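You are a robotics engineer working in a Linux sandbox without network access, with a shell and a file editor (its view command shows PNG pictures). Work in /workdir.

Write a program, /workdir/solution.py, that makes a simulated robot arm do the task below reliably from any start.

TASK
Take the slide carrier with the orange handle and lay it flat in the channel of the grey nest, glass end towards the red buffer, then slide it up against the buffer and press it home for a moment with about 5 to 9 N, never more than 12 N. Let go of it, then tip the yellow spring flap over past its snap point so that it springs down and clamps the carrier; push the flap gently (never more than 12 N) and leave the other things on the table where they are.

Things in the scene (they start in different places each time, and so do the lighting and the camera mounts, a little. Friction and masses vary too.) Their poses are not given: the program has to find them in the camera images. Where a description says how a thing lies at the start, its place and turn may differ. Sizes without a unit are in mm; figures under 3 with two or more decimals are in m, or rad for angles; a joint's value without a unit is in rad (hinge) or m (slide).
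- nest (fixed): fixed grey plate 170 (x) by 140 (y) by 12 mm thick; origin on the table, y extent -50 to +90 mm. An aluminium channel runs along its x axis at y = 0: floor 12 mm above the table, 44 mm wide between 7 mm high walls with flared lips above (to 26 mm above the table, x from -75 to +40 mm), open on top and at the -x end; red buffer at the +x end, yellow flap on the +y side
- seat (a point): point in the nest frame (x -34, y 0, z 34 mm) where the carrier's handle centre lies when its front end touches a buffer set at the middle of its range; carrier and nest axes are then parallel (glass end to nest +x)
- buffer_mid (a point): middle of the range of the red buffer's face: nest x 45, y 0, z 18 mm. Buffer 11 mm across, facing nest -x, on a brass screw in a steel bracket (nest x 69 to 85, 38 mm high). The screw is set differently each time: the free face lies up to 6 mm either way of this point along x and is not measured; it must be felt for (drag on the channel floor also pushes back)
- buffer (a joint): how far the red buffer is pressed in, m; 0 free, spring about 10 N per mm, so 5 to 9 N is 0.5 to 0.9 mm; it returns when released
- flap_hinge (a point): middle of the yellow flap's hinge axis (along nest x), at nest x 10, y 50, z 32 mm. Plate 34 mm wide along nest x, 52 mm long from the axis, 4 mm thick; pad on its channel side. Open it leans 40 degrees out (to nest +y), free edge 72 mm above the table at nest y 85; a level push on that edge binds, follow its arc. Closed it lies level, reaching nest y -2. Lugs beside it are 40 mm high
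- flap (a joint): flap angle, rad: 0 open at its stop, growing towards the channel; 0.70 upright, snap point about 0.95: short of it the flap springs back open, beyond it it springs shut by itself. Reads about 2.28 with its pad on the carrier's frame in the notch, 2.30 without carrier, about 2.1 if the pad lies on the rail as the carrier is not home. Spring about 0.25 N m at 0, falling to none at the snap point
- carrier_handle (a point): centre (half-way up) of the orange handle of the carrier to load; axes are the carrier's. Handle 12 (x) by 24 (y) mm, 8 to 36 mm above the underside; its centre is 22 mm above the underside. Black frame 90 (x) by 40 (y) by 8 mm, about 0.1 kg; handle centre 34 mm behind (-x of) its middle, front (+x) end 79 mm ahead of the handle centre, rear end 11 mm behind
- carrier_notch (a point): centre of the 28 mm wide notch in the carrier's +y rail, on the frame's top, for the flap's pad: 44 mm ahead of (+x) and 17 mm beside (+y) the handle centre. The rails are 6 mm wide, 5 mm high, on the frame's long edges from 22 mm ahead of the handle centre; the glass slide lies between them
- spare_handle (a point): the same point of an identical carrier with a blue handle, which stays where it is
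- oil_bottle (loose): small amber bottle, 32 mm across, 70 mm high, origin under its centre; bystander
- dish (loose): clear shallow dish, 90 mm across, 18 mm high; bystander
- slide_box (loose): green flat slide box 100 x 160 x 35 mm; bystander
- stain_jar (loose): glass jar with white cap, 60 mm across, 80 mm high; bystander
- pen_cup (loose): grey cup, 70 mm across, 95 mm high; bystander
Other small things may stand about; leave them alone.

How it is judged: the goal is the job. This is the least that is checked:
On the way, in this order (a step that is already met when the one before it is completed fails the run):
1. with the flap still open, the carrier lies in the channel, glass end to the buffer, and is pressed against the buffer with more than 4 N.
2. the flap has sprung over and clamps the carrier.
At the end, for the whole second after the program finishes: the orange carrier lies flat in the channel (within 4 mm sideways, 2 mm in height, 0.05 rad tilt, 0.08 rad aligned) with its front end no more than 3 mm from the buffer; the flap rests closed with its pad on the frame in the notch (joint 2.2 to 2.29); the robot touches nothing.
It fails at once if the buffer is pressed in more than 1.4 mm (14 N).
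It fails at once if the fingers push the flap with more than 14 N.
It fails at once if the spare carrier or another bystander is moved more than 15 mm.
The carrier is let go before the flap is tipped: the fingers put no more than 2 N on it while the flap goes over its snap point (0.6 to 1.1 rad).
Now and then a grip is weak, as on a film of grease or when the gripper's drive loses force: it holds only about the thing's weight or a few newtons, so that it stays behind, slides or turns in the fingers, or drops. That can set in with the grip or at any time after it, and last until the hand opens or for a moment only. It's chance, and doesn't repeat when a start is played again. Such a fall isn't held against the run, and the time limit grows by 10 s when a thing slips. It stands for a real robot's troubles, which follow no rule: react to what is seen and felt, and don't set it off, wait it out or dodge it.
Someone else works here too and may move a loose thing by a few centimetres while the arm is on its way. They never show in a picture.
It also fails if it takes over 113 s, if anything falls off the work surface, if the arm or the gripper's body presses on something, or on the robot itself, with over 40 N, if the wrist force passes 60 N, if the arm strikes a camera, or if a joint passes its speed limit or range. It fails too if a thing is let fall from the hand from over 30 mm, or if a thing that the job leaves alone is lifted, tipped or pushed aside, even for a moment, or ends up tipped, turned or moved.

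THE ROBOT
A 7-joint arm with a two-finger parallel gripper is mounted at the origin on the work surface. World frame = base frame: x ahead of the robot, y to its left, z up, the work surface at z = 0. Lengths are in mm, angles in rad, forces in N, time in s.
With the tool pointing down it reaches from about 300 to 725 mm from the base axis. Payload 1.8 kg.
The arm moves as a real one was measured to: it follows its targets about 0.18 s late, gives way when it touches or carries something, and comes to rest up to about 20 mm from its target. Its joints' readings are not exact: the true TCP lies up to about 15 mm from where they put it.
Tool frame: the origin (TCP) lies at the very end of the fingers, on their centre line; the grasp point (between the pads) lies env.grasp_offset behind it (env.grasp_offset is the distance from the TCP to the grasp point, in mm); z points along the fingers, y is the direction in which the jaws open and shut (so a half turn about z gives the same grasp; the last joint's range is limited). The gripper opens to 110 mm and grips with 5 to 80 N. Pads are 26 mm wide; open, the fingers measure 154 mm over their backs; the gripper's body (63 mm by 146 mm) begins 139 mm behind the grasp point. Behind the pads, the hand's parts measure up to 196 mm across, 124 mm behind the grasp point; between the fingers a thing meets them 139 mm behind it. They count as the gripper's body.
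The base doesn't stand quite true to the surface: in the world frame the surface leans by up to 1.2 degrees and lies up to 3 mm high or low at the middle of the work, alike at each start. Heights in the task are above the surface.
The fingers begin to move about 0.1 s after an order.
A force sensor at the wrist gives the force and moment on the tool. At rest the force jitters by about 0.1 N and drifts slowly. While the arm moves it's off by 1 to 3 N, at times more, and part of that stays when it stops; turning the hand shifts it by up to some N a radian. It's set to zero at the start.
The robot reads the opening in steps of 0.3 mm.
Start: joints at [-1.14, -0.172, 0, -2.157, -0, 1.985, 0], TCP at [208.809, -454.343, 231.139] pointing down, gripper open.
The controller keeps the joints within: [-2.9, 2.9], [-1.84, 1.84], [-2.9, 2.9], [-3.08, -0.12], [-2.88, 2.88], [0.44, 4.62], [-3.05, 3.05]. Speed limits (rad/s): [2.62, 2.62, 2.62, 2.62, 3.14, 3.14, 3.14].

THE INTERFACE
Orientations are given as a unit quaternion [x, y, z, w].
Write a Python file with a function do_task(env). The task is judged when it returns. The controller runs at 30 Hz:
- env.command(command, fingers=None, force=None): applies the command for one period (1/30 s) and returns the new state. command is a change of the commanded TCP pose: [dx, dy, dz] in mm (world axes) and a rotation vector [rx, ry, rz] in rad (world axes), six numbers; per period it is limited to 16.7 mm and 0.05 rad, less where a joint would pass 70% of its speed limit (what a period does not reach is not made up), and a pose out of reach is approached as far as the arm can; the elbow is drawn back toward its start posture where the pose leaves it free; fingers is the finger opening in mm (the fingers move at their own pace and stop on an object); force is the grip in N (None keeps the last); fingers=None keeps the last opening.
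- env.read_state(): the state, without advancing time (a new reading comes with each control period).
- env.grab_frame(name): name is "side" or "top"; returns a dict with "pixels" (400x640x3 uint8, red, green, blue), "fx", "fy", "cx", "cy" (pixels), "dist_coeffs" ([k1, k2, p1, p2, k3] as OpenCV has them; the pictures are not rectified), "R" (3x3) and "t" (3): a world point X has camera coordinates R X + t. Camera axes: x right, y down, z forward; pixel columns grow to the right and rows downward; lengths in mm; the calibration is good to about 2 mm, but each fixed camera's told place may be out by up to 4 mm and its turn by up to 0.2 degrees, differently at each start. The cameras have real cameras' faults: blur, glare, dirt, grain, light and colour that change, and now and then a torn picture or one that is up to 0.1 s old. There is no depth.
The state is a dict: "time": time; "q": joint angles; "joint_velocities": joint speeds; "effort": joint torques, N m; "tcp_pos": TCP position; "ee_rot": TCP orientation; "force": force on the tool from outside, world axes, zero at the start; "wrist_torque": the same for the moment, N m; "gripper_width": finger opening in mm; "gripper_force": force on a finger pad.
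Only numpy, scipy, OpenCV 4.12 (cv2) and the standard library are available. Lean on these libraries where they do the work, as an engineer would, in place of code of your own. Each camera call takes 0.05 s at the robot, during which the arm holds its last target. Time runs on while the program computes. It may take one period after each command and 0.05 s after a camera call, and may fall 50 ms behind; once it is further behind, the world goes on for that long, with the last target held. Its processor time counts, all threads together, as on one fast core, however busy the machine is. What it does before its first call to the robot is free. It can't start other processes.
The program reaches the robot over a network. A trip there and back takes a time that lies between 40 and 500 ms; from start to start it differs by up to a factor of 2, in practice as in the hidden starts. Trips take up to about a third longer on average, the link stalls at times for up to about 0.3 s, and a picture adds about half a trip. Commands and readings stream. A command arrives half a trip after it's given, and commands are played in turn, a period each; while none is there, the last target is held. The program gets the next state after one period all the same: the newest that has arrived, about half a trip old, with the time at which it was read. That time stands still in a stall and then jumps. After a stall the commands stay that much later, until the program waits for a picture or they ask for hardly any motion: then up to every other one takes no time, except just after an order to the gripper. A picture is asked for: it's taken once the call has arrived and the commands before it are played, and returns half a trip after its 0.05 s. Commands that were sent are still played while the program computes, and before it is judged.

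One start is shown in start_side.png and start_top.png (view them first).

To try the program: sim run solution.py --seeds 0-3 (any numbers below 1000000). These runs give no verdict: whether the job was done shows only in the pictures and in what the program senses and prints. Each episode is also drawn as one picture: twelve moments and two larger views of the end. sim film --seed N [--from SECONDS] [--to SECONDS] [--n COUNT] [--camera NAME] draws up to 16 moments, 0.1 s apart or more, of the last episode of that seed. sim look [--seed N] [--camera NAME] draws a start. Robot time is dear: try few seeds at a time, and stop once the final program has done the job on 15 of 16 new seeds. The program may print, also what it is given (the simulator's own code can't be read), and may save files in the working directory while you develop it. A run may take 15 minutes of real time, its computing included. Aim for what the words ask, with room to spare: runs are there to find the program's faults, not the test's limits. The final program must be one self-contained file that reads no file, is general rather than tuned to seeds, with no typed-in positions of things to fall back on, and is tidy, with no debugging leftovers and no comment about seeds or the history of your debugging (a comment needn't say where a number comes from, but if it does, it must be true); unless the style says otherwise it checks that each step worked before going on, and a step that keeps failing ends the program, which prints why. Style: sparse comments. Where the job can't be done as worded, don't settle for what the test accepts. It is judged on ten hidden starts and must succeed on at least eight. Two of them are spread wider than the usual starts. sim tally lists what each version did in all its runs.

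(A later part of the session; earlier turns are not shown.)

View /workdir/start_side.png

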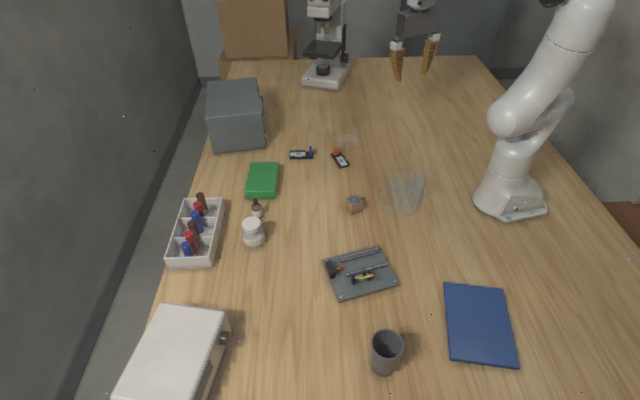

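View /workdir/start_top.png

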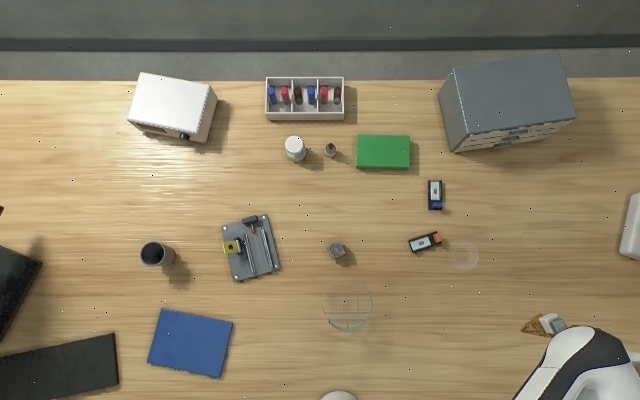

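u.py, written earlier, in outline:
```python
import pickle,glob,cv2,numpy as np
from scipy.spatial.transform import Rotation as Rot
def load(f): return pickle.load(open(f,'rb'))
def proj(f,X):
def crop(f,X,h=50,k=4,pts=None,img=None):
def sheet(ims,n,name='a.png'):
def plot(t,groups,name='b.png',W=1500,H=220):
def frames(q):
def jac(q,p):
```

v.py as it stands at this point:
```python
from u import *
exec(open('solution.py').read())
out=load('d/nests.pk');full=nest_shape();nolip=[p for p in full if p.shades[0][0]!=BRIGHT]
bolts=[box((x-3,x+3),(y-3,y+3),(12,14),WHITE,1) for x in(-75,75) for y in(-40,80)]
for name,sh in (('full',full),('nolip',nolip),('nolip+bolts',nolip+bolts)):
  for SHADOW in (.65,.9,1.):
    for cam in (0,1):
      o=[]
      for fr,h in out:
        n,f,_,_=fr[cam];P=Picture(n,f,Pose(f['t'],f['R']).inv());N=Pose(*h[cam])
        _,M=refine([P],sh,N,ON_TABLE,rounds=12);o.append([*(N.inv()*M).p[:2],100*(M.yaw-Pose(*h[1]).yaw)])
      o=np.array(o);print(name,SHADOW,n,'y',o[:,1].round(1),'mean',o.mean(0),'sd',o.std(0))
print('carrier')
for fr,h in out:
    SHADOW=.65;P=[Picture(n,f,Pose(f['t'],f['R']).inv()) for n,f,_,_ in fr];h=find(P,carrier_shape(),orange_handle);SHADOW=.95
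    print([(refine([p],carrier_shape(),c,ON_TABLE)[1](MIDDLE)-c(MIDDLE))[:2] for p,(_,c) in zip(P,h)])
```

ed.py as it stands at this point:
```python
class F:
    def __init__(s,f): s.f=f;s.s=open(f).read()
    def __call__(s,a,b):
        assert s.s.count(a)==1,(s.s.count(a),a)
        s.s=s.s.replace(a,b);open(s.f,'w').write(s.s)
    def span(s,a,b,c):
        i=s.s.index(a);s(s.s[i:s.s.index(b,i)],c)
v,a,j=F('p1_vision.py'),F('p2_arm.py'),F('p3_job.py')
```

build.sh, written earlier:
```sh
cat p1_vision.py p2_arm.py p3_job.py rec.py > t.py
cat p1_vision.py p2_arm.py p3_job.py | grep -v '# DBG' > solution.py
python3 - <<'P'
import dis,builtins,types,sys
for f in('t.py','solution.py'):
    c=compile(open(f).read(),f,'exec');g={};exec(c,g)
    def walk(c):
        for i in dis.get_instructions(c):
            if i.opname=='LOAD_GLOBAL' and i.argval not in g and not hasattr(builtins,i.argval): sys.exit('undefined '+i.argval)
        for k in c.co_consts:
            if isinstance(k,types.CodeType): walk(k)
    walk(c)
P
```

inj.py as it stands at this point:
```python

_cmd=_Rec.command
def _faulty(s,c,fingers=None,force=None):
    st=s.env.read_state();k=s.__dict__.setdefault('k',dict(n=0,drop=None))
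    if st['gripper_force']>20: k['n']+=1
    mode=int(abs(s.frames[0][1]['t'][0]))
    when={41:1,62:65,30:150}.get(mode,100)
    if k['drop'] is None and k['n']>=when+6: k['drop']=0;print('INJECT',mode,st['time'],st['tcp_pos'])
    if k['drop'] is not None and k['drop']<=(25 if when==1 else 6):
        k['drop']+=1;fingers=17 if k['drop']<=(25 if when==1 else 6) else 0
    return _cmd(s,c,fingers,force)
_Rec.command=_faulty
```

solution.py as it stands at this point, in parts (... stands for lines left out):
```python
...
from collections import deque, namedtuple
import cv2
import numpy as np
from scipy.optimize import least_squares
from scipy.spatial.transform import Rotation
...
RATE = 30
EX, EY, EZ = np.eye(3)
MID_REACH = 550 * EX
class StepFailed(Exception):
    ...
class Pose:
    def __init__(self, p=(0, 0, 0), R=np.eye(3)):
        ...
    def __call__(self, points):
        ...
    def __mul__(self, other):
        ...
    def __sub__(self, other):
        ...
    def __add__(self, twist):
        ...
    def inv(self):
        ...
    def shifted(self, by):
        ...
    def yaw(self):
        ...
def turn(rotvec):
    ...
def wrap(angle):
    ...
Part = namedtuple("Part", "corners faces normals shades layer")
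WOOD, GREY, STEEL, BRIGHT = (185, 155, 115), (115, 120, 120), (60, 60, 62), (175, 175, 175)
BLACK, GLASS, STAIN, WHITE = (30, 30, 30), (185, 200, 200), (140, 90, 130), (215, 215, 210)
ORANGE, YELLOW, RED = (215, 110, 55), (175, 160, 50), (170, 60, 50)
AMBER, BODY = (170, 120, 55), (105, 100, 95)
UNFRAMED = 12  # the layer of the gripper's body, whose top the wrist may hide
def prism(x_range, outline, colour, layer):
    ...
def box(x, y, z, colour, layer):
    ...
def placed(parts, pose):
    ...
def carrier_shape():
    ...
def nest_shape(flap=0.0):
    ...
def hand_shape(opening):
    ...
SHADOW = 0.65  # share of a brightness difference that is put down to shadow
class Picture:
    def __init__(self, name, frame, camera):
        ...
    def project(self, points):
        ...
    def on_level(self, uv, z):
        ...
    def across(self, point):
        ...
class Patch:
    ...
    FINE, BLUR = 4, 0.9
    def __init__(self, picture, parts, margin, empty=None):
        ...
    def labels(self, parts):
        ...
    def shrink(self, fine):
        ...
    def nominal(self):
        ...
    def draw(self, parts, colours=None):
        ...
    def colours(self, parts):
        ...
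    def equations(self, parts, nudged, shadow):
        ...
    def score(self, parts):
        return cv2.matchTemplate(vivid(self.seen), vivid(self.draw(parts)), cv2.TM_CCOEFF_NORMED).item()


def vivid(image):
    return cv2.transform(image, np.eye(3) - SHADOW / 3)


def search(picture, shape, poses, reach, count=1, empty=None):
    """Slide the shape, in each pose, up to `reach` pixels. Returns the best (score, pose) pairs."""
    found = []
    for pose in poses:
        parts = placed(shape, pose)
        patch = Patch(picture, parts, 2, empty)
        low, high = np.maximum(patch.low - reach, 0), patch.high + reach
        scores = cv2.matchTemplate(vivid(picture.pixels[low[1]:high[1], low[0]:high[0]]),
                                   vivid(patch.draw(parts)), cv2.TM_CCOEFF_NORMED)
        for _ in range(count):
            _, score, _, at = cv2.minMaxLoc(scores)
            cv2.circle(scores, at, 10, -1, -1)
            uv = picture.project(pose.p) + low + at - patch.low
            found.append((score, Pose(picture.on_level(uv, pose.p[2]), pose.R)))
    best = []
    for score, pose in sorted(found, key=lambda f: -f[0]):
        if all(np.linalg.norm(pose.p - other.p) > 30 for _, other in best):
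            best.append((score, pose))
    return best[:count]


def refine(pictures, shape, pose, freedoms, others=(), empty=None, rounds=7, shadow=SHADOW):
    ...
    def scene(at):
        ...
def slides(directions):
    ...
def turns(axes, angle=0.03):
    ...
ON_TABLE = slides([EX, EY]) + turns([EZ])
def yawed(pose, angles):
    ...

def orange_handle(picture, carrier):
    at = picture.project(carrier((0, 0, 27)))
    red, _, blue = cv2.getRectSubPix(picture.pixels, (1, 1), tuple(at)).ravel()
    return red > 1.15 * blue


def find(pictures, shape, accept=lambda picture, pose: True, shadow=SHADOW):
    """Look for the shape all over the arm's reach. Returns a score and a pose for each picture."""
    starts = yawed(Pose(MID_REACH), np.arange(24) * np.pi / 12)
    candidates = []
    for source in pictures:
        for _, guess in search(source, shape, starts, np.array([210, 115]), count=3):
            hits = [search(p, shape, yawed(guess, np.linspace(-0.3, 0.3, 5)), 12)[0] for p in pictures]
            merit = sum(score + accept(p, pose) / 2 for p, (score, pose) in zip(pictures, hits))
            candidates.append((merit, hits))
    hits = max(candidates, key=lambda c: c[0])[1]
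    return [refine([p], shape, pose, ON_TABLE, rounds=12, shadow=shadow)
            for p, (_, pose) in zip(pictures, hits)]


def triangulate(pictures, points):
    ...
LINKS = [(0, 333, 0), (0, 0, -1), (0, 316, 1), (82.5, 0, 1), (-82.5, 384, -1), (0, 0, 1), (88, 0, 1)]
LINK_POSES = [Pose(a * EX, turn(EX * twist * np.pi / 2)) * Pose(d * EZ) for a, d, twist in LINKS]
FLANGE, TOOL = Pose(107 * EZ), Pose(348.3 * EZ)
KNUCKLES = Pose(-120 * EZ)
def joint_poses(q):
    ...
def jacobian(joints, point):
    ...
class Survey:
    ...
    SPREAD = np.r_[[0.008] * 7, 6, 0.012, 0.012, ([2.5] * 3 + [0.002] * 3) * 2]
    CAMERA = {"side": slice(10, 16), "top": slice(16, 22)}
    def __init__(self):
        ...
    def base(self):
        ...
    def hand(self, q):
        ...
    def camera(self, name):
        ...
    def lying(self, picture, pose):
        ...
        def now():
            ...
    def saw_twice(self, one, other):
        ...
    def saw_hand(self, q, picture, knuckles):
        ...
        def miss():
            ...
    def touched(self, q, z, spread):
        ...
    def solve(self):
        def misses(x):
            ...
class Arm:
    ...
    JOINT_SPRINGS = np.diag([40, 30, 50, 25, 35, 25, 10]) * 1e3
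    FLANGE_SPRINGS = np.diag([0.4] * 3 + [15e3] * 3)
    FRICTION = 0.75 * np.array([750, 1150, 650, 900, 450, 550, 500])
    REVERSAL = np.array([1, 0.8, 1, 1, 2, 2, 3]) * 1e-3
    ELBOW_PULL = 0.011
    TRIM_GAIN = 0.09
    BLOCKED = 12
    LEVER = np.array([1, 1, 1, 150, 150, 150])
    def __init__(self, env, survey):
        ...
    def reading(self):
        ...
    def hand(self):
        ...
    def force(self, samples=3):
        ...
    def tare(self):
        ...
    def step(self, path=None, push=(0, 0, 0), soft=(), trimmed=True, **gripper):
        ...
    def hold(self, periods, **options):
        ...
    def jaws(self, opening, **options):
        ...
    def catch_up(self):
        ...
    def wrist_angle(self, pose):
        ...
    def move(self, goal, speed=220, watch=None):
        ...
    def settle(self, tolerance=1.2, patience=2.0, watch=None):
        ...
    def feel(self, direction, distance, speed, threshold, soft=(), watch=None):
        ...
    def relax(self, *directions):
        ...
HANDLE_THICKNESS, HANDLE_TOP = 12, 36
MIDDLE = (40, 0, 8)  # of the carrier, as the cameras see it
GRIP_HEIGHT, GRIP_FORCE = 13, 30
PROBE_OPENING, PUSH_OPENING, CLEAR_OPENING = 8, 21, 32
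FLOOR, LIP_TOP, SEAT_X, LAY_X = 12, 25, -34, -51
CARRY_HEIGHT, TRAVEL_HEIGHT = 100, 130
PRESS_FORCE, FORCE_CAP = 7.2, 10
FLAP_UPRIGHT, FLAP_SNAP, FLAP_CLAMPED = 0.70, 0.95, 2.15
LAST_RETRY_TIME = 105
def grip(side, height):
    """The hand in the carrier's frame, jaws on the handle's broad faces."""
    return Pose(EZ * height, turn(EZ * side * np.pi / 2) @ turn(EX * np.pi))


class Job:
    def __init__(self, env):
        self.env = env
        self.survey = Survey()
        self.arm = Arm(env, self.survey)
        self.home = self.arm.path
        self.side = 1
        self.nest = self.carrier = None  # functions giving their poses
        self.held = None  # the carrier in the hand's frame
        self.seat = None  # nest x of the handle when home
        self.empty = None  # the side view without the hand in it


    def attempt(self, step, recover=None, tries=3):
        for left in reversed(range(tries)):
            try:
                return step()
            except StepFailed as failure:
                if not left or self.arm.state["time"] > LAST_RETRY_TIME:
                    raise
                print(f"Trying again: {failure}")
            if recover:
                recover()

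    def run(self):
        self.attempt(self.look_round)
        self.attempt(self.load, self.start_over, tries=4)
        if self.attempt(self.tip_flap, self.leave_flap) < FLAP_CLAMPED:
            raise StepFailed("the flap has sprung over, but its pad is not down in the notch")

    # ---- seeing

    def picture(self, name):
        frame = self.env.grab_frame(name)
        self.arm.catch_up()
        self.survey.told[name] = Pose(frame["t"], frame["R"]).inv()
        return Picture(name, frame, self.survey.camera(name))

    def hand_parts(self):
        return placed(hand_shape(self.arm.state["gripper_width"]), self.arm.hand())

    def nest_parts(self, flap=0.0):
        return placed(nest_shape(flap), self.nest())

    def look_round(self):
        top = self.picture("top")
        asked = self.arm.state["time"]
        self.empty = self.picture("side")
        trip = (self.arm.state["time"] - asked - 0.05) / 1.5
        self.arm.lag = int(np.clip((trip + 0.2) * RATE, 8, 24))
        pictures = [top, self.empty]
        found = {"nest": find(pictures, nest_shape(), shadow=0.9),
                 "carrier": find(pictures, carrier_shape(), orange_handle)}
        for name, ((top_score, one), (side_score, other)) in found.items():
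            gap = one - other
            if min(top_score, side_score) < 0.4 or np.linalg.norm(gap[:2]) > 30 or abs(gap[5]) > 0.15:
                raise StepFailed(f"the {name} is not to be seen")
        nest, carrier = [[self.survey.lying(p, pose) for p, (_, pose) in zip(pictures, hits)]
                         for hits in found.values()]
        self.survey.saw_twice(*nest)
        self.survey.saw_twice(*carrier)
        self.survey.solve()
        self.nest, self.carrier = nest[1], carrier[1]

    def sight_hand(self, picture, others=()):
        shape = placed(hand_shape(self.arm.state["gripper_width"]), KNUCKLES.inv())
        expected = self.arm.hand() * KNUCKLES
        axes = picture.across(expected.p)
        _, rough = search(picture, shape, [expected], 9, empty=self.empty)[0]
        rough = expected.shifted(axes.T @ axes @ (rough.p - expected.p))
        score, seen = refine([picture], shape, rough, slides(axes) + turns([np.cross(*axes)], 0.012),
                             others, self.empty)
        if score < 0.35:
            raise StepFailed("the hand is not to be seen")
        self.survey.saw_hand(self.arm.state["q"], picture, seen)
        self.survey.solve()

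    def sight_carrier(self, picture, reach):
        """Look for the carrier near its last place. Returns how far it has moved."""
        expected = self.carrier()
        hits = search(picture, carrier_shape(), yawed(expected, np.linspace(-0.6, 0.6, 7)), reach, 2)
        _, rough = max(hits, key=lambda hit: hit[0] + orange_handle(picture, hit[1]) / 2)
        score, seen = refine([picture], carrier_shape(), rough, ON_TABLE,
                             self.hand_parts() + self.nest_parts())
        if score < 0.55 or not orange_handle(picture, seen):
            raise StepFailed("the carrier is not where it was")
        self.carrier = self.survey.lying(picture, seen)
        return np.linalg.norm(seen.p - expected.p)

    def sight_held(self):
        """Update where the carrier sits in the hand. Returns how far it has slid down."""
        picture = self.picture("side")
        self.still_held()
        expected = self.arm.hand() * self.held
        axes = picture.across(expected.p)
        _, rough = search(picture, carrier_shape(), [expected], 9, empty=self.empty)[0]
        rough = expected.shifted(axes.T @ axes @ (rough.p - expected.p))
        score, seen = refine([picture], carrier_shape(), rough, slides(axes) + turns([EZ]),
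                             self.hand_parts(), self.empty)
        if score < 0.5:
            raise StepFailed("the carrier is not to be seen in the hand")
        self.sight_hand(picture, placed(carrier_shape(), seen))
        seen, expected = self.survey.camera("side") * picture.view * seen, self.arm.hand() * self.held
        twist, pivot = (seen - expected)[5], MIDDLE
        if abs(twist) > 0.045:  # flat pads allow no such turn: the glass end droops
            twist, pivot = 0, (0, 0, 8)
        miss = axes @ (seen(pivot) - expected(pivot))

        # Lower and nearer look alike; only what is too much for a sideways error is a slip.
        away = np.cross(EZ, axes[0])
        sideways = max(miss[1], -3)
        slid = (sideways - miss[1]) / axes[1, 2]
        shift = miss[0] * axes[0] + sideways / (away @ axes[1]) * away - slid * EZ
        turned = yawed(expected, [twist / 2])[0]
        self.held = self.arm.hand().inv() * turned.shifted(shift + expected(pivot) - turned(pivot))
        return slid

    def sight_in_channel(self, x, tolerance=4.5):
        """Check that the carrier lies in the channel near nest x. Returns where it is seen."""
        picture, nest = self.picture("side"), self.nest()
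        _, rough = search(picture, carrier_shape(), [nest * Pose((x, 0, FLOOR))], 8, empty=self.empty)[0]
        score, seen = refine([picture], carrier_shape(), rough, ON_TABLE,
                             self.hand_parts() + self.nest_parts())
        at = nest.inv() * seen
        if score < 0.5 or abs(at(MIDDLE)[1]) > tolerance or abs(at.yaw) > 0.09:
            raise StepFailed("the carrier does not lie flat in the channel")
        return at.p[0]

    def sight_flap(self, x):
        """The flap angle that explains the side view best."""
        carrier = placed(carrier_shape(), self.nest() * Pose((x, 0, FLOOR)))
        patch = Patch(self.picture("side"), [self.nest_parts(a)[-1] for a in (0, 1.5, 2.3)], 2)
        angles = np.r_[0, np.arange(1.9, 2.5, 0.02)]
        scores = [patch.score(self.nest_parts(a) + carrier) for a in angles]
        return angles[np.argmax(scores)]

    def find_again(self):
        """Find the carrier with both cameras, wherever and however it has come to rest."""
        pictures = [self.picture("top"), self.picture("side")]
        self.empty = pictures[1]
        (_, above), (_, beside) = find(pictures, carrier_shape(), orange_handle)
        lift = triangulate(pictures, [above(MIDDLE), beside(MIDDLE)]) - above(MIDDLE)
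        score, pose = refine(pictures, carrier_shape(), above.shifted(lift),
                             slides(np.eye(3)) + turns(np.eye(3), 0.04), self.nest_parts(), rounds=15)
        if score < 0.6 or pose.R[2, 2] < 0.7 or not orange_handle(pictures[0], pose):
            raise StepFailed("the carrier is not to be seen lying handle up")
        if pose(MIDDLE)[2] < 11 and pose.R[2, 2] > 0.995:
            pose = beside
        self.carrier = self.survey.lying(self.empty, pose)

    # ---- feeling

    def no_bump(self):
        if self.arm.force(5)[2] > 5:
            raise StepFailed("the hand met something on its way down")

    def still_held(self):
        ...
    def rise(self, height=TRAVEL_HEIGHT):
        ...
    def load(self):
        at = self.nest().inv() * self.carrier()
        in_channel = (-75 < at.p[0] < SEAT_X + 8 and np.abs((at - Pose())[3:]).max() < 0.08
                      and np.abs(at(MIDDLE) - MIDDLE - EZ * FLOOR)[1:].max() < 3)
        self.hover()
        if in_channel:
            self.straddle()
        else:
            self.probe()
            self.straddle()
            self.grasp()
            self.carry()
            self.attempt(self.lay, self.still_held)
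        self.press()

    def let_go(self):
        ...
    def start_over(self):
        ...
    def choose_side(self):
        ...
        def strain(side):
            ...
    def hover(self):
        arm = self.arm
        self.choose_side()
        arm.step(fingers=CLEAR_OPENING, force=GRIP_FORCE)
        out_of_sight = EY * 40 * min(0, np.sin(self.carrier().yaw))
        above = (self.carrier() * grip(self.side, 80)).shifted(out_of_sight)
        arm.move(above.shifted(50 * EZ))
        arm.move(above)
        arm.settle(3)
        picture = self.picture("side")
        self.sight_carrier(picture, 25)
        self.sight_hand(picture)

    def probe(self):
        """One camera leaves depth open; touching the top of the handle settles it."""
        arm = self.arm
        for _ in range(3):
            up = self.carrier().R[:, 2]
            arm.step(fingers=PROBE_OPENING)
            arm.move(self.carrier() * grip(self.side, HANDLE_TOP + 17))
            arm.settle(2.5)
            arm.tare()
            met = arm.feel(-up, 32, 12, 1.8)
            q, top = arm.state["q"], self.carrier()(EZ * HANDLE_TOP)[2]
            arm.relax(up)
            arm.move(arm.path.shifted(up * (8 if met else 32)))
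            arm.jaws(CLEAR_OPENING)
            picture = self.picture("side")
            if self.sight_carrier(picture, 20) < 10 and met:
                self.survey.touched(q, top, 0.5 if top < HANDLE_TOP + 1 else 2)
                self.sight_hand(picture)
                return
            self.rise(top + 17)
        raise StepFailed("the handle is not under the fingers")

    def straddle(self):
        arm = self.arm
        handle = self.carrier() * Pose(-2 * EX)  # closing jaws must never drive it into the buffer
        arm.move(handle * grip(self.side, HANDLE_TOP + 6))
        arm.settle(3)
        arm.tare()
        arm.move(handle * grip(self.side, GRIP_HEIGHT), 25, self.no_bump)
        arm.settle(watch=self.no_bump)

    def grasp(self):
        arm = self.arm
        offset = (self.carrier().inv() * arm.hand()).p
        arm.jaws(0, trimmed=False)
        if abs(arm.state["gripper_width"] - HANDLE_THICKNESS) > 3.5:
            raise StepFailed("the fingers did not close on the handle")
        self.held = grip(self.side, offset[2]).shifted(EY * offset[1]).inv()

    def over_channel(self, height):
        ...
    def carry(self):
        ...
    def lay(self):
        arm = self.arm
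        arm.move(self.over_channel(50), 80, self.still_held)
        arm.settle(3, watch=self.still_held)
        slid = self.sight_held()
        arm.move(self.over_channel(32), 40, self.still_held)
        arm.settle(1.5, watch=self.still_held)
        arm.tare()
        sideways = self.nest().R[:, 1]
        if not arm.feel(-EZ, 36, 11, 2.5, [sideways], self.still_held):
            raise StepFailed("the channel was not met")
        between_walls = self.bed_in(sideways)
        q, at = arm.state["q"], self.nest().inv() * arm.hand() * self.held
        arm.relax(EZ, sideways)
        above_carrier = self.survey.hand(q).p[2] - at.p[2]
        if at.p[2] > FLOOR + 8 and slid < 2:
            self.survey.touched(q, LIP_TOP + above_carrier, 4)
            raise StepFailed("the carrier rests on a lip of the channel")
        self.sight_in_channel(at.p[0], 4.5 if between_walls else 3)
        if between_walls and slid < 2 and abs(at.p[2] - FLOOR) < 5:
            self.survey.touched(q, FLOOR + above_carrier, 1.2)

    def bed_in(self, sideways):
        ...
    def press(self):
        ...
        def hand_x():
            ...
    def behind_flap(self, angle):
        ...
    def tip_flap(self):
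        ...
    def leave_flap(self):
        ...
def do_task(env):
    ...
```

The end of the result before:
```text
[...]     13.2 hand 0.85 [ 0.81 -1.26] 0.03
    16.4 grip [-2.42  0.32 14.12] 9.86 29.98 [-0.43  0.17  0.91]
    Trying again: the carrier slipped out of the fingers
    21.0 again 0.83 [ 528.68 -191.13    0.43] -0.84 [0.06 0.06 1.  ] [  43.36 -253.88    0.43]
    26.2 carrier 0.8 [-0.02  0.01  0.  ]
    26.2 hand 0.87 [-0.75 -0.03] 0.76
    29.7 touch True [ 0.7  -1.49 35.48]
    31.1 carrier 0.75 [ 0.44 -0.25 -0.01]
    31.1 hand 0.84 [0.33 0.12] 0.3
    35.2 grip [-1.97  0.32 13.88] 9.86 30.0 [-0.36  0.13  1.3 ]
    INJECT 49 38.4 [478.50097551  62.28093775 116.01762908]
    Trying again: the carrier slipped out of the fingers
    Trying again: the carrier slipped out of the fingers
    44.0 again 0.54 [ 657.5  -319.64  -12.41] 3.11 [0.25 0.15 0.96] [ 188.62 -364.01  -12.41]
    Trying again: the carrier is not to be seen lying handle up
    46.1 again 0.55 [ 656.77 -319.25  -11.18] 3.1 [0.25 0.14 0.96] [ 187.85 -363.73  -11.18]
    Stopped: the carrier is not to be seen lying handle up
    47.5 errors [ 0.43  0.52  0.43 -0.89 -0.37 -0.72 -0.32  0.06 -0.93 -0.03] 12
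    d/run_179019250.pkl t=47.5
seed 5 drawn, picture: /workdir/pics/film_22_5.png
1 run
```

```bash
cd /workdir; cat > v.py <<'E'
from u import *
exec(open('solution.py').read())
import __main__ as V
ims=[]
for r in ('178265003','179019250'):
    d=load('d/run_%s.pkl'%r)
    ims+=[crop(f,d['notes'][-1][2],45,5) for n,f,s,i in d['frames'][-2:]]
sheet(ims,4)
ims=[]
for r,x in (('178557633',-35),('178558211',-30),('173228137',-35.5),('173558349',-29.6),('171271533',-39),('171248127',-32.5)):
    d=load('d/run_%s.pkl'%r);_,er,p,R=d['notes'][-1];S=Survey();S.errors=er;N=Pose(p,R);n,f,s,i=d['frames'][-2];S.told[n]=Pose(f['t'],f['R']).inv();P=Picture(n,f,S.camera(n))
    o=placed(nest_shape(),N);sc,c=refine([P],carrier_shape(),N*Pose((x,0,12)),ON_TABLE,o);print((N.inv()*c)(MIDDLE));k=placed(carrier_shape(),c);ims.append(show(V,P,k+o,k,S=400))
sheet(ims,2,'b.png')
E
python3 v.py
```

View /workdir/a.png

View /workdir/b.png

```text
[ 4.74 -3.8  20.  ]
[ 9.8  -0.57 20.  ]
[ 4.5   1.47 20.  ]
[10.37 -1.58 20.  ]
[ 0.9   1.01 20.  ]
[ 7.48  1.86 20.  ]
```

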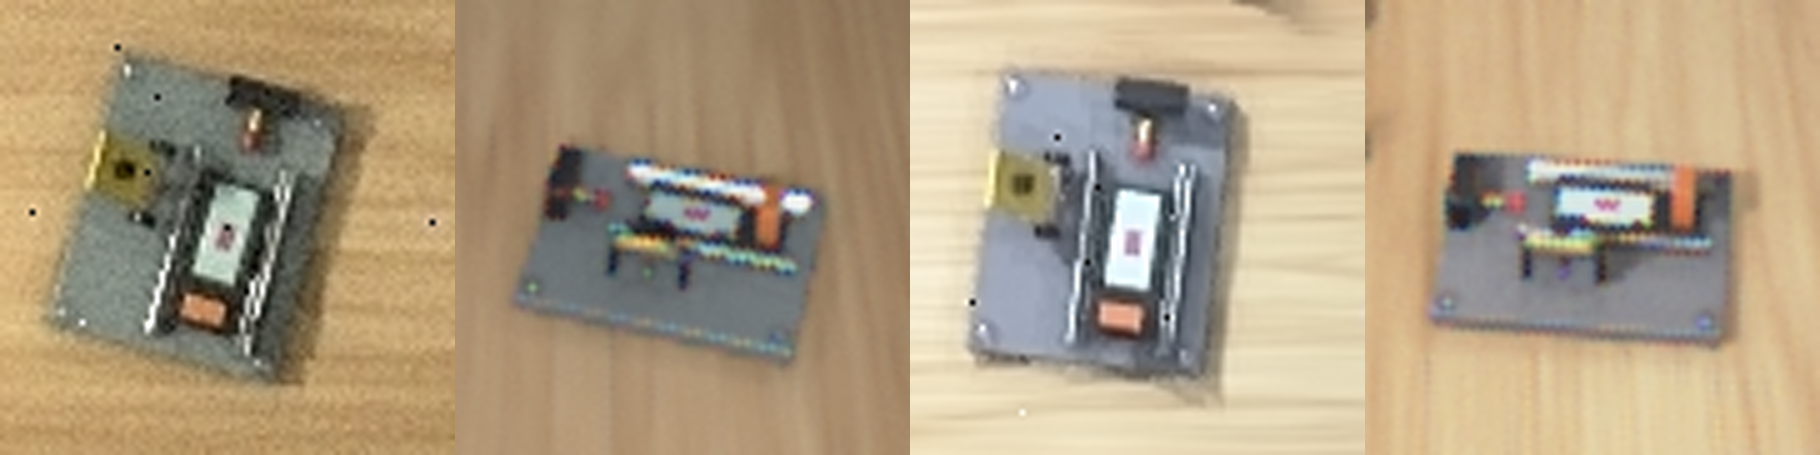

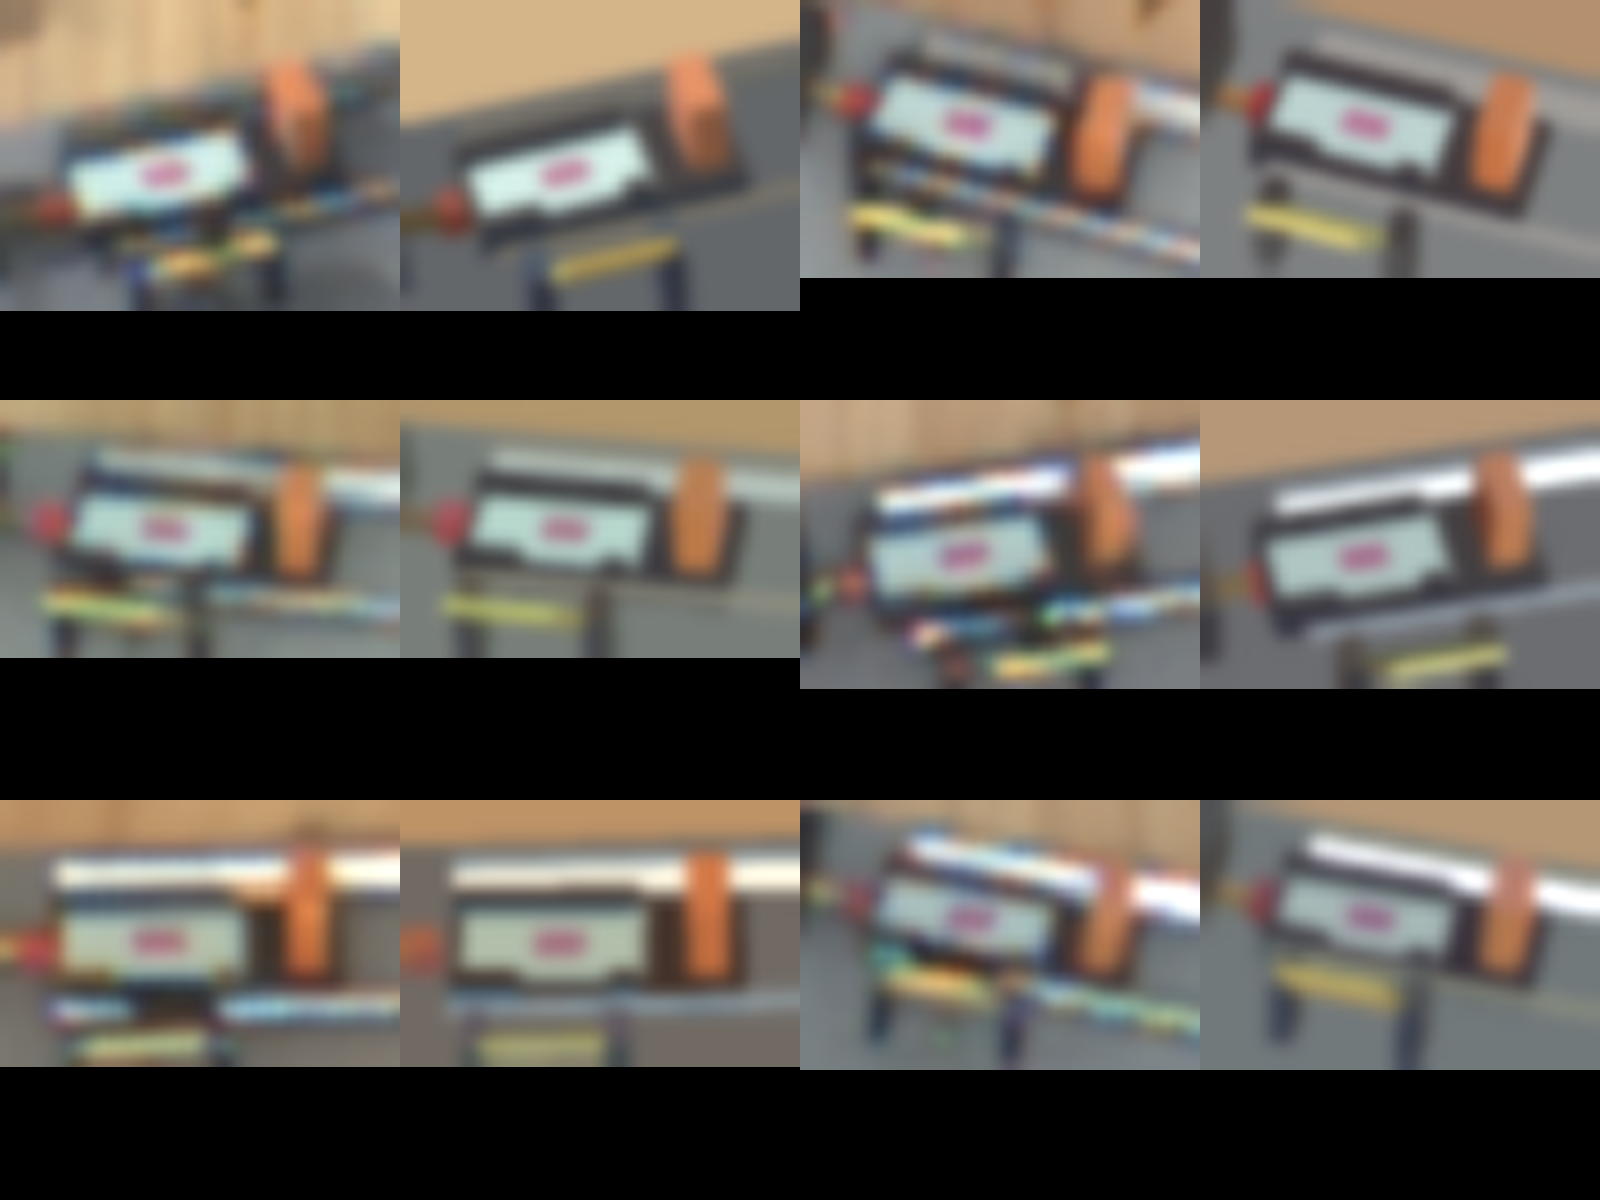

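```bash
cd /workdir; python3 - <<'E'
from ed import *
v("count=1, empty=None):","count=1, empty=None, ground=WOOD):")
v("vivid(patch.draw(parts)), cv2","vivid(patch.draw(parts, np.array([ground]))), cv2")
v("True, shadow=SHADOW):","True, shadow=SHADOW, ground=WOOD):")
v("count=3):","count=3, ground=ground):")
v("            hits = [search(p, shape, yawed(guess, np.linspace(-0.3, 0.3, 5)), 12)[0] for p in pictures]","            near = yawed(guess, np.linspace(-0.3, 0.3, 5))\n            hits = [search(p, shape, near, 12, ground=ground)[0] for p in pictures]")
j.span("        self.empty = pictures[1]\n        (_, above)","    # ---- feeling",'''        sightings = []
        for ground in (WOOD, GREY):
            (_, above), (_, beside) = find(pictures, carrier_shape(), orange_handle, ground=ground)
            lift = triangulate(pictures, [above(MIDDLE), beside(MIDDLE)]) - above(MIDDLE)
            score, pose = refine(pictures, carrier_shape(), above.shifted(lift),
                                 slides(np.eye(3)) + turns(np.eye(3), 0.04), self.nest_parts(), rounds=12)
            self.dbg('again', score, pose.p, pose.yaw, pose.R[:, 2], (self.nest().inv() * pose).p)  # DBG
            if score > 0.55 and pose.R[2, 2] > 0.7 and orange_handle(pictures[0], pose):
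                sightings.append((score, pose, beside))
                if score > 0.75:
                    break
        if not sightings:
            raise StepFailed("the carrier is not to be seen lying handle up")
        _, pose, beside = max(sightings, key=lambda s: s[0])
        if pose.R[2, 2] > 0.993:
            on_table = pose(MIDDLE)[2] < MIDDLE[2] + 4
            pose = beside if on_table else Pose(pose(MIDDLE), turn(EZ * pose.yaw)) * Pose(MIDDLE).inv()
        self.carrier = self.survey.lying(pictures[1], pose)

''')
j("        hits = search(picture, carrier_shape(), yawed(expected, np.linspace(-0.6, 0.6, 7)), reach, 2)",
"""        on_nest = (np.abs((self.nest().inv() * expected)(MIDDLE)[:2] - (0, 20)) < (85, 70)).all()
        hits = search(picture, carrier_shape(), yawed(expected, np.linspace(-0.6, 0.6, 7)), reach,
                      count=2, ground=GREY if on_nest else WOOD)""")
j.span("        at = self.nest().inv() * self.carrier()","        self.press()",'''        self.hover()
        self.probe()
        self.grasp()
        self.carry()
        self.attempt(self.lay, self.still_held)
''')
j("""    def grasp(self):
        arm = self.arm
""","");j("def straddle","def grasp")
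j("def sight_hand(self, picture, others=()):","def sight_hand(self, picture, carrier):")
j("                             others, self.empty)","                             placed(carrier_shape(), carrier), self.empty)")
j("self.sight_hand(picture, placed(carrier_shape(), seen))","self.sight_hand(picture, seen)")
j("        self.sight_hand(picture)\n\n","        self.sight_hand(picture, self.carrier())\n\n");j("self.sight_hand(picture)\n","self.sight_hand(picture, self.carrier())\n")
j("tolerance=4.5","tolerance=5");j("4.5 if between_walls else 3","5 if between_walls else 3.2")
j("        if score < 0.35:","        if score < 0.3:")
E
sh build.sh; cat > v.py <<'E'
from u import *
import time
exec(open('t.py').read())
class Env:
    def __init__(s,fr): s.fr=fr;s.s=fr[0][2]
    def read_state(s): return s.s
    def grab_frame(s,n): return s.fr.pop(0)[1]
for r in ('178265003','179019250','178557633','178558211'):
    d=load('d/run_%s.pkl'%r);_,er,p,R=d['notes'][-1];fr=d['frames']
    for k in [k for k in range(2,len(fr)) if fr[k][0]=='top']:
        J=Job(Env([fr[k],fr[k+1],fr[k+1]]));J.survey.errors=er;J.nest=lambda:Pose(p,R);t=time.time();J.find_again();print(r,time.time()-t);J.sight_carrier(J.picture('side'),25)
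E
OMP_NUM_THREADS=1 python3 v.py
```

```text
28.8 again 0.56 [ 562.15 -294.12    1.9 ] -0.01 [-0.01  0.04  1.  ] [ 162.73 -307.18    1.9 ]
28.8 again 0.75 [424.47  58.62  11.03] -0.28 [0.03 0.05 1.  ] [-55.28   2.42  11.03]
178265003 2.1144800186157227
28.8 carrier 0.8 [ 0.96 -1.33  0.02]
31.2 again 0.57 [ 562.28 -294.16    1.38] -0.01 [-0.02  0.02  1.  ] [ 162.87 -307.19    1.38]
31.2 again 0.76 [424.57  58.8   11.05] -0.28 [0.03 0.04 1.  ] [-55.23   2.62  11.05]
178265003 1.8742485046386719
31.2 carrier 0.81 [ 0.86 -1.18  0.01]
20.6 again 0.83 [ 528.59 -190.91    0.32] -0.84 [0.07 0.06 1.  ] [  43.32 -254.11    0.32]
179019250 1.1339006423950195
20.6 carrier 0.8 [-0.01 -0.04 -0.  ]
43.6 again 0.55 [ 657.14 -319.24  -11.24] 3.11 [0.24 0.15 0.96] [ 188.21 -363.66  -11.24]
43.6 again 0.79 [464.66  76.12  13.83] -0.15 [0.03 0.01 1.  ] [-56.51   1.67  13.83]
179019250 2.096304416656494
43.6 carrier 0.84 [0.31 0.02 0.  ]
45.7 again 0.55 [ 656.96 -318.91  -10.73] 3.11 [0.24 0.14 0.96] [ 187.99 -363.36  -10.73]
45.7 again 0.79 [464.67  76.15  13.89] -0.15 [0.03 0.01 1.  ] [-56.51   1.71  13.89]
179019250 2.2573516368865967
45.7 carrier 0.83 [ 0.27 -0.36  0.01]
22.8 again 0.86 [604.67  12.99   0.03] -0.61 [0.01 0.01 1.  ] [-55.28 -99.33   0.03]
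178557633 1.2060296535491943
22.8 carrier 0.86 [ 0.07 -0.01 -0.  ]
24.4 again 0.92 [ 494.57 -224.08    1.15] -0.53 [0.01 0.03 1.  ] [  82.43 -449.29    1.15]
178558211 1.2086970806121826
24.4 carrier 0.95 [ 0.    0.06 -0.  ]
```

```bash
cd /workdir; python3 - <<'E'
from ed import *
j("if score > 0.55 and","if score > 0.62 and");j("if score < 0.55 or","if score < 0.58 or")
E
sed -i 's/get(mode,100)/get(mode,72)/' inj.py; sh build.sh && cat t.py inj.py > ti.py && sim run ti.py --seeds 2 && sim run ti.py --seeds 9-10
```

```text
seed 2: ran (88.41 s, 6.02 s of it while the program computed)
  peaks (forces smoothed over 0.04 s; joint_speed as a share of its limit): {'wrist_N': 7.7, 'joint_speed': 0.33}; upsets: ['carrier was moved 19 mm at 4.7 s']
  printed:
    0.9 nest [  0.83 477.73  41.29  -0.25] [  0.89 480.46  48.09  -0.24]
    0.9 carrier [   0.9   502.49 -193.58    0.36] [   0.87  504.97 -180.67    0.33]
    7.5 carrier 0.81 [17.19 -9.98  0.02]
    7.5 hand 0.87 [-2.32 -7.66] 1.54
    11.5 touch True [ 0.76 -0.37 38.32]
    13.2 carrier 0.8 [ 0.33 -0.34  0.01]
    13.2 hand 0.87 [ 0.75 -0.44] 0.49
    17.5 grip [-2.52  1.25 13.99] 9.86 30.0 [-0.39  0.19  0.17]
    22.9 hand 0.87 [0.4  0.66] 1.29
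    22.9 held 0.93 [0.98 0.43] 1.45
    INJECT 30 23.45 [432.4406619   54.12424465  70.16817541]
    Trying again: the carrier slipped out of the fingers
    Trying again: the carrier slipped out of the fingers
    29.2 again 0.57 [ 562.27 -294.84    0.81] -0.01 [-0.02  0.08  1.  ] [ 163.22 -308.04    0.81]
    29.2 again 0.75 [426.05  58.31  10.43] -0.27 [0.02 0.04 1.  ] [-53.47   2.31  10.43]
    38.8 carrier 0.79 [ 0.46 -0.78  0.  ]
    38.8 hand 0.85 [ 0.61 -0.98] 0.57
    42.5 touch True [ 0.06  0.5  36.41]
    44.1 carrier 0.8 [ 0.03 -0.17  0.  ]
    44.1 hand 0.86 [-0.61  0.27] 0.32
    48.5 grip [-2.5  -0.12 13.92] 10.14 29.99 [-0.52 -0.23  0.99]
    52.3 hand 0.87 [-0.21 -0.12] 1.08
    52.3 held 0.93 [0.42 0.1 ] 0.23
    57.2 down [-49.07  -0.4    9.28] [-1.28 -0.14  5.23]
    62.0 play 4.2 [-2.27  9.23 -2.15  1.49] [1.95 9.36 2.98 8.71]
    62.0 bedded [-49.34   1.71   9.29] [ 0.01 -0.8   0.8 ] [-0.83 -0.43  4.26]
    62.6 channel 0.85 -49.36 2.84 0.02
    69.2 buffer [-27.71  -0.01  26.76] [-3.15  0.47  2.01]
    71.5 pressed [-26.86  -1.09  26.84] [-6.89  0.7   3.09] 7.08 4.16 21
    74.6 seat -32.86
    75.2 channel 0.81 -33.41 1.24 0.01
    83.6 flap force 5.94
    86.7 flap 2.24 0.83 0.3
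    Done: the carrier is home and clamped.
    86.7 errors [ 0.76  0.97  0.56 -0.16 -0.17 -0.36 -0.86  0.22 -0.78  0.15] 15
    d/run_182050576.pkl t=86.9
seed 2 drawn, picture: /workdir/pics/film_23_2.png
1 run
seed 9: ran (82.93 s, 5.99 s of it while the program computed)
  peaks (forces smoothed over 0.04 s; joint_speed as a share of its limit): {'wrist_N': 7.4, 'joint_speed': 0.26}; upsets: ['carrier was moved 22 mm at 4.7 s']
  printed:
    0.9 nest [  0.72 595.59 138.13   0.17] [  0.92 591.44 144.54   0.17]
    0.9 carrier [   0.88  542.02 -323.65    0.19] [   0.9   541.8  -305.79    0.17]
    7.8 carrier 0.9 [-18.82 -11.28   0.01]
    7.8 hand 0.84 [ -1.95 -11.48] 2.37
    11.6 touch True [-0.28  0.33 36.57]
    13.3 carrier 0.87 [-0.01 -0.24  0.01]
    13.3 hand 0.84 [-0.16 -0.87] 0.13
    16.9 grip [-2.87  1.04 13.92] 9.86 30.0 [-0.14  0.15  0.35]
    INJECT 60 19.325 [ 529.03580026 -266.70565371  113.0394406 ]
    Trying again: the carrier slipped out of the fingers
    25.0 again 0.66 [ 528.75 -106.05    2.57] 0.39 [-0.    0.12  0.99] [-102.62 -231.67    2.57]
    25.0 again 0.66 [ 528.75 -106.05    2.57] 0.39 [-0.    0.12  0.99] [-102.62 -231.67    2.57]
    31.8 carrier 0.61 [ 0.73  0.81 -0.01]
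    31.8 hand 0.83 [ 0.49 -0.49] 0.7
    35.8 touch True [ 0.57 -0.35 32.53]
    37.6 carrier 0.69 [-0.38  0.04  0.  ]
    37.6 hand 0.82 [-0.36  1.47] 0.61
    42.1 grip [-2.19  0.78 14.14] 10.14 29.75 [-0.8  -0.11  1.63]
    47.2 hand 0.82 [-2.92  2.75] 0.41
    47.2 held 0.9 [ 0.79 -2.77] 3.81
    51.8 down [-49.87   0.67  15.59] [-1.39 -0.24  4.43]
    56.7 play 3.01 [ 0.19 15.22 -3.59  2.56] [ 3.23 15.57  3.97  6.78]
    56.7 bedded [-48.76   2.79  15.27] [ 0.15 -0.54 -0.57] [-0.4   0.54  4.6 ]
    57.4 channel 0.86 -49.46 -2.35 -0.01
    63.6 buffer [-26.5    0.39  26.87] [-2.89  0.04  1.51]
    66.3 pressed [-25.47   0.41  27.05] [-6.99 -0.08  1.43] 7.08 4.77 21
    69.5 seat -31.47
    70.0 channel 0.86 -31.25 0.19 -0.0
    78.1 flap force 5.88
    81.3 flap 2.26 0.88 0.35
    Done: the carrier is home and clamped.
    81.3 errors [ 0.44  0.83  0.49 -1.32 -0.11 -0.55 -0.73  0.09 -1.4  -0.07] 16
    d/run_182600518.pkl t=81.4
seed 10: ran (77.22 s, 5.65 s of it while the program computed)
  peaks (forces smoothed over 0.04 s; joint_speed as a share of its limit): {'wrist_N': 7.39, 'joint_speed': 0.36}
  printed:
    0.6 nest [  0.85 614.57  96.43  -0.22] [  0.92 614.07 103.35  -0.21]
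    0.6 carrier [   0.89  463.57 -296.01    0.03] [   0.88  464.72 -281.72    0.02]
    5.9 carrier 0.89 [ 0.3   1.16 -0.02]
    5.9 hand 0.71 [ 3.83 -6.56] 1.84
    9.2 touch True [ 0.22 -0.11 35.61]
    10.6 carrier 0.86 [ 0.03  0.01 -0.  ]
    10.6 hand 0.77 [ 0.66 -0.88] 0.41
    13.6 grip [-2.44  0.49 13.99] 9.86 29.99 [-0.27  0.24  0.98]
    INJECT 20 16.0833 [ 496.51618409 -195.02126701  113.17410739]
    Trying again: the carrier slipped out of the fingers
    21.2 again 0.72 [514.1  -57.12   1.19] 0.22 [-0.01  0.08  1.  ] [ -66.5  -172.6     1.19]
    21.2 again 0.72 [514.05 -57.06   1.43] 0.21 [-0.    0.08  1.  ] [ -66.57 -172.55    1.43]
    31.2 carrier 0.61 [ 0.05 -0.13  0.01]
    31.2 hand 0.79 [ 1.54 -0.51] 0.44
    35.1 touch True [ 1.    0.07 36.25]
    36.4 carrier 0.67 [ 0.08  0.81 -0.01]
    36.4 hand 0.82 [-1.3  -0.38] 0.41
    40.7 grip [-2.99 -0.86 13.21] 9.86 30.0 [-0.16  0.24  0.17]
    45.4 hand 0.82 [-0.02  0.58] 0.63
    45.4 held 0.91 [1.12 0.48] 3.58
    49.8 down [-48.31  -1.82  18.9 ] [-0.64 -0.36  4.02]
    54.5 play 3.59 [-1.78 12.07 -3.38 -0.07] [ 2.76 18.85  3.09  5.47]
    54.5 bedded [-51.08   2.02  12.13] [ 0.55 -0.26 -1.  ] [-0.53  0.5   3.57]
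    55.0 channel 0.86 -51.6 0.43 0.02
    60.6 buffer [-28.11   0.32  26.87] [-3.08  0.15  1.38]
    62.6 pressed [-27.14  -0.13  27.04] [-7.05  0.41  1.46] 7.15 5.16 21
    65.6 seat -33.14
    66.0 channel 0.88 -34.12 0.43 0.0
    73.8 flap force 6.24
    75.6 flap 2.28 0.9 0.31
    Done: the carrier is home and clamped.
    75.6 errors [ 0.32  0.45  0.48 -0.88 -0.28 -0.87 -0.41  0.12 -0.99  0.05] 11
    d/run_182561163.pkl t=75.8
seed 9 drawn, picture: /workdir/pics/film_25_9.png
seed 10 drawn, picture: /workdir/pics/film_25_10.png
2 run
```

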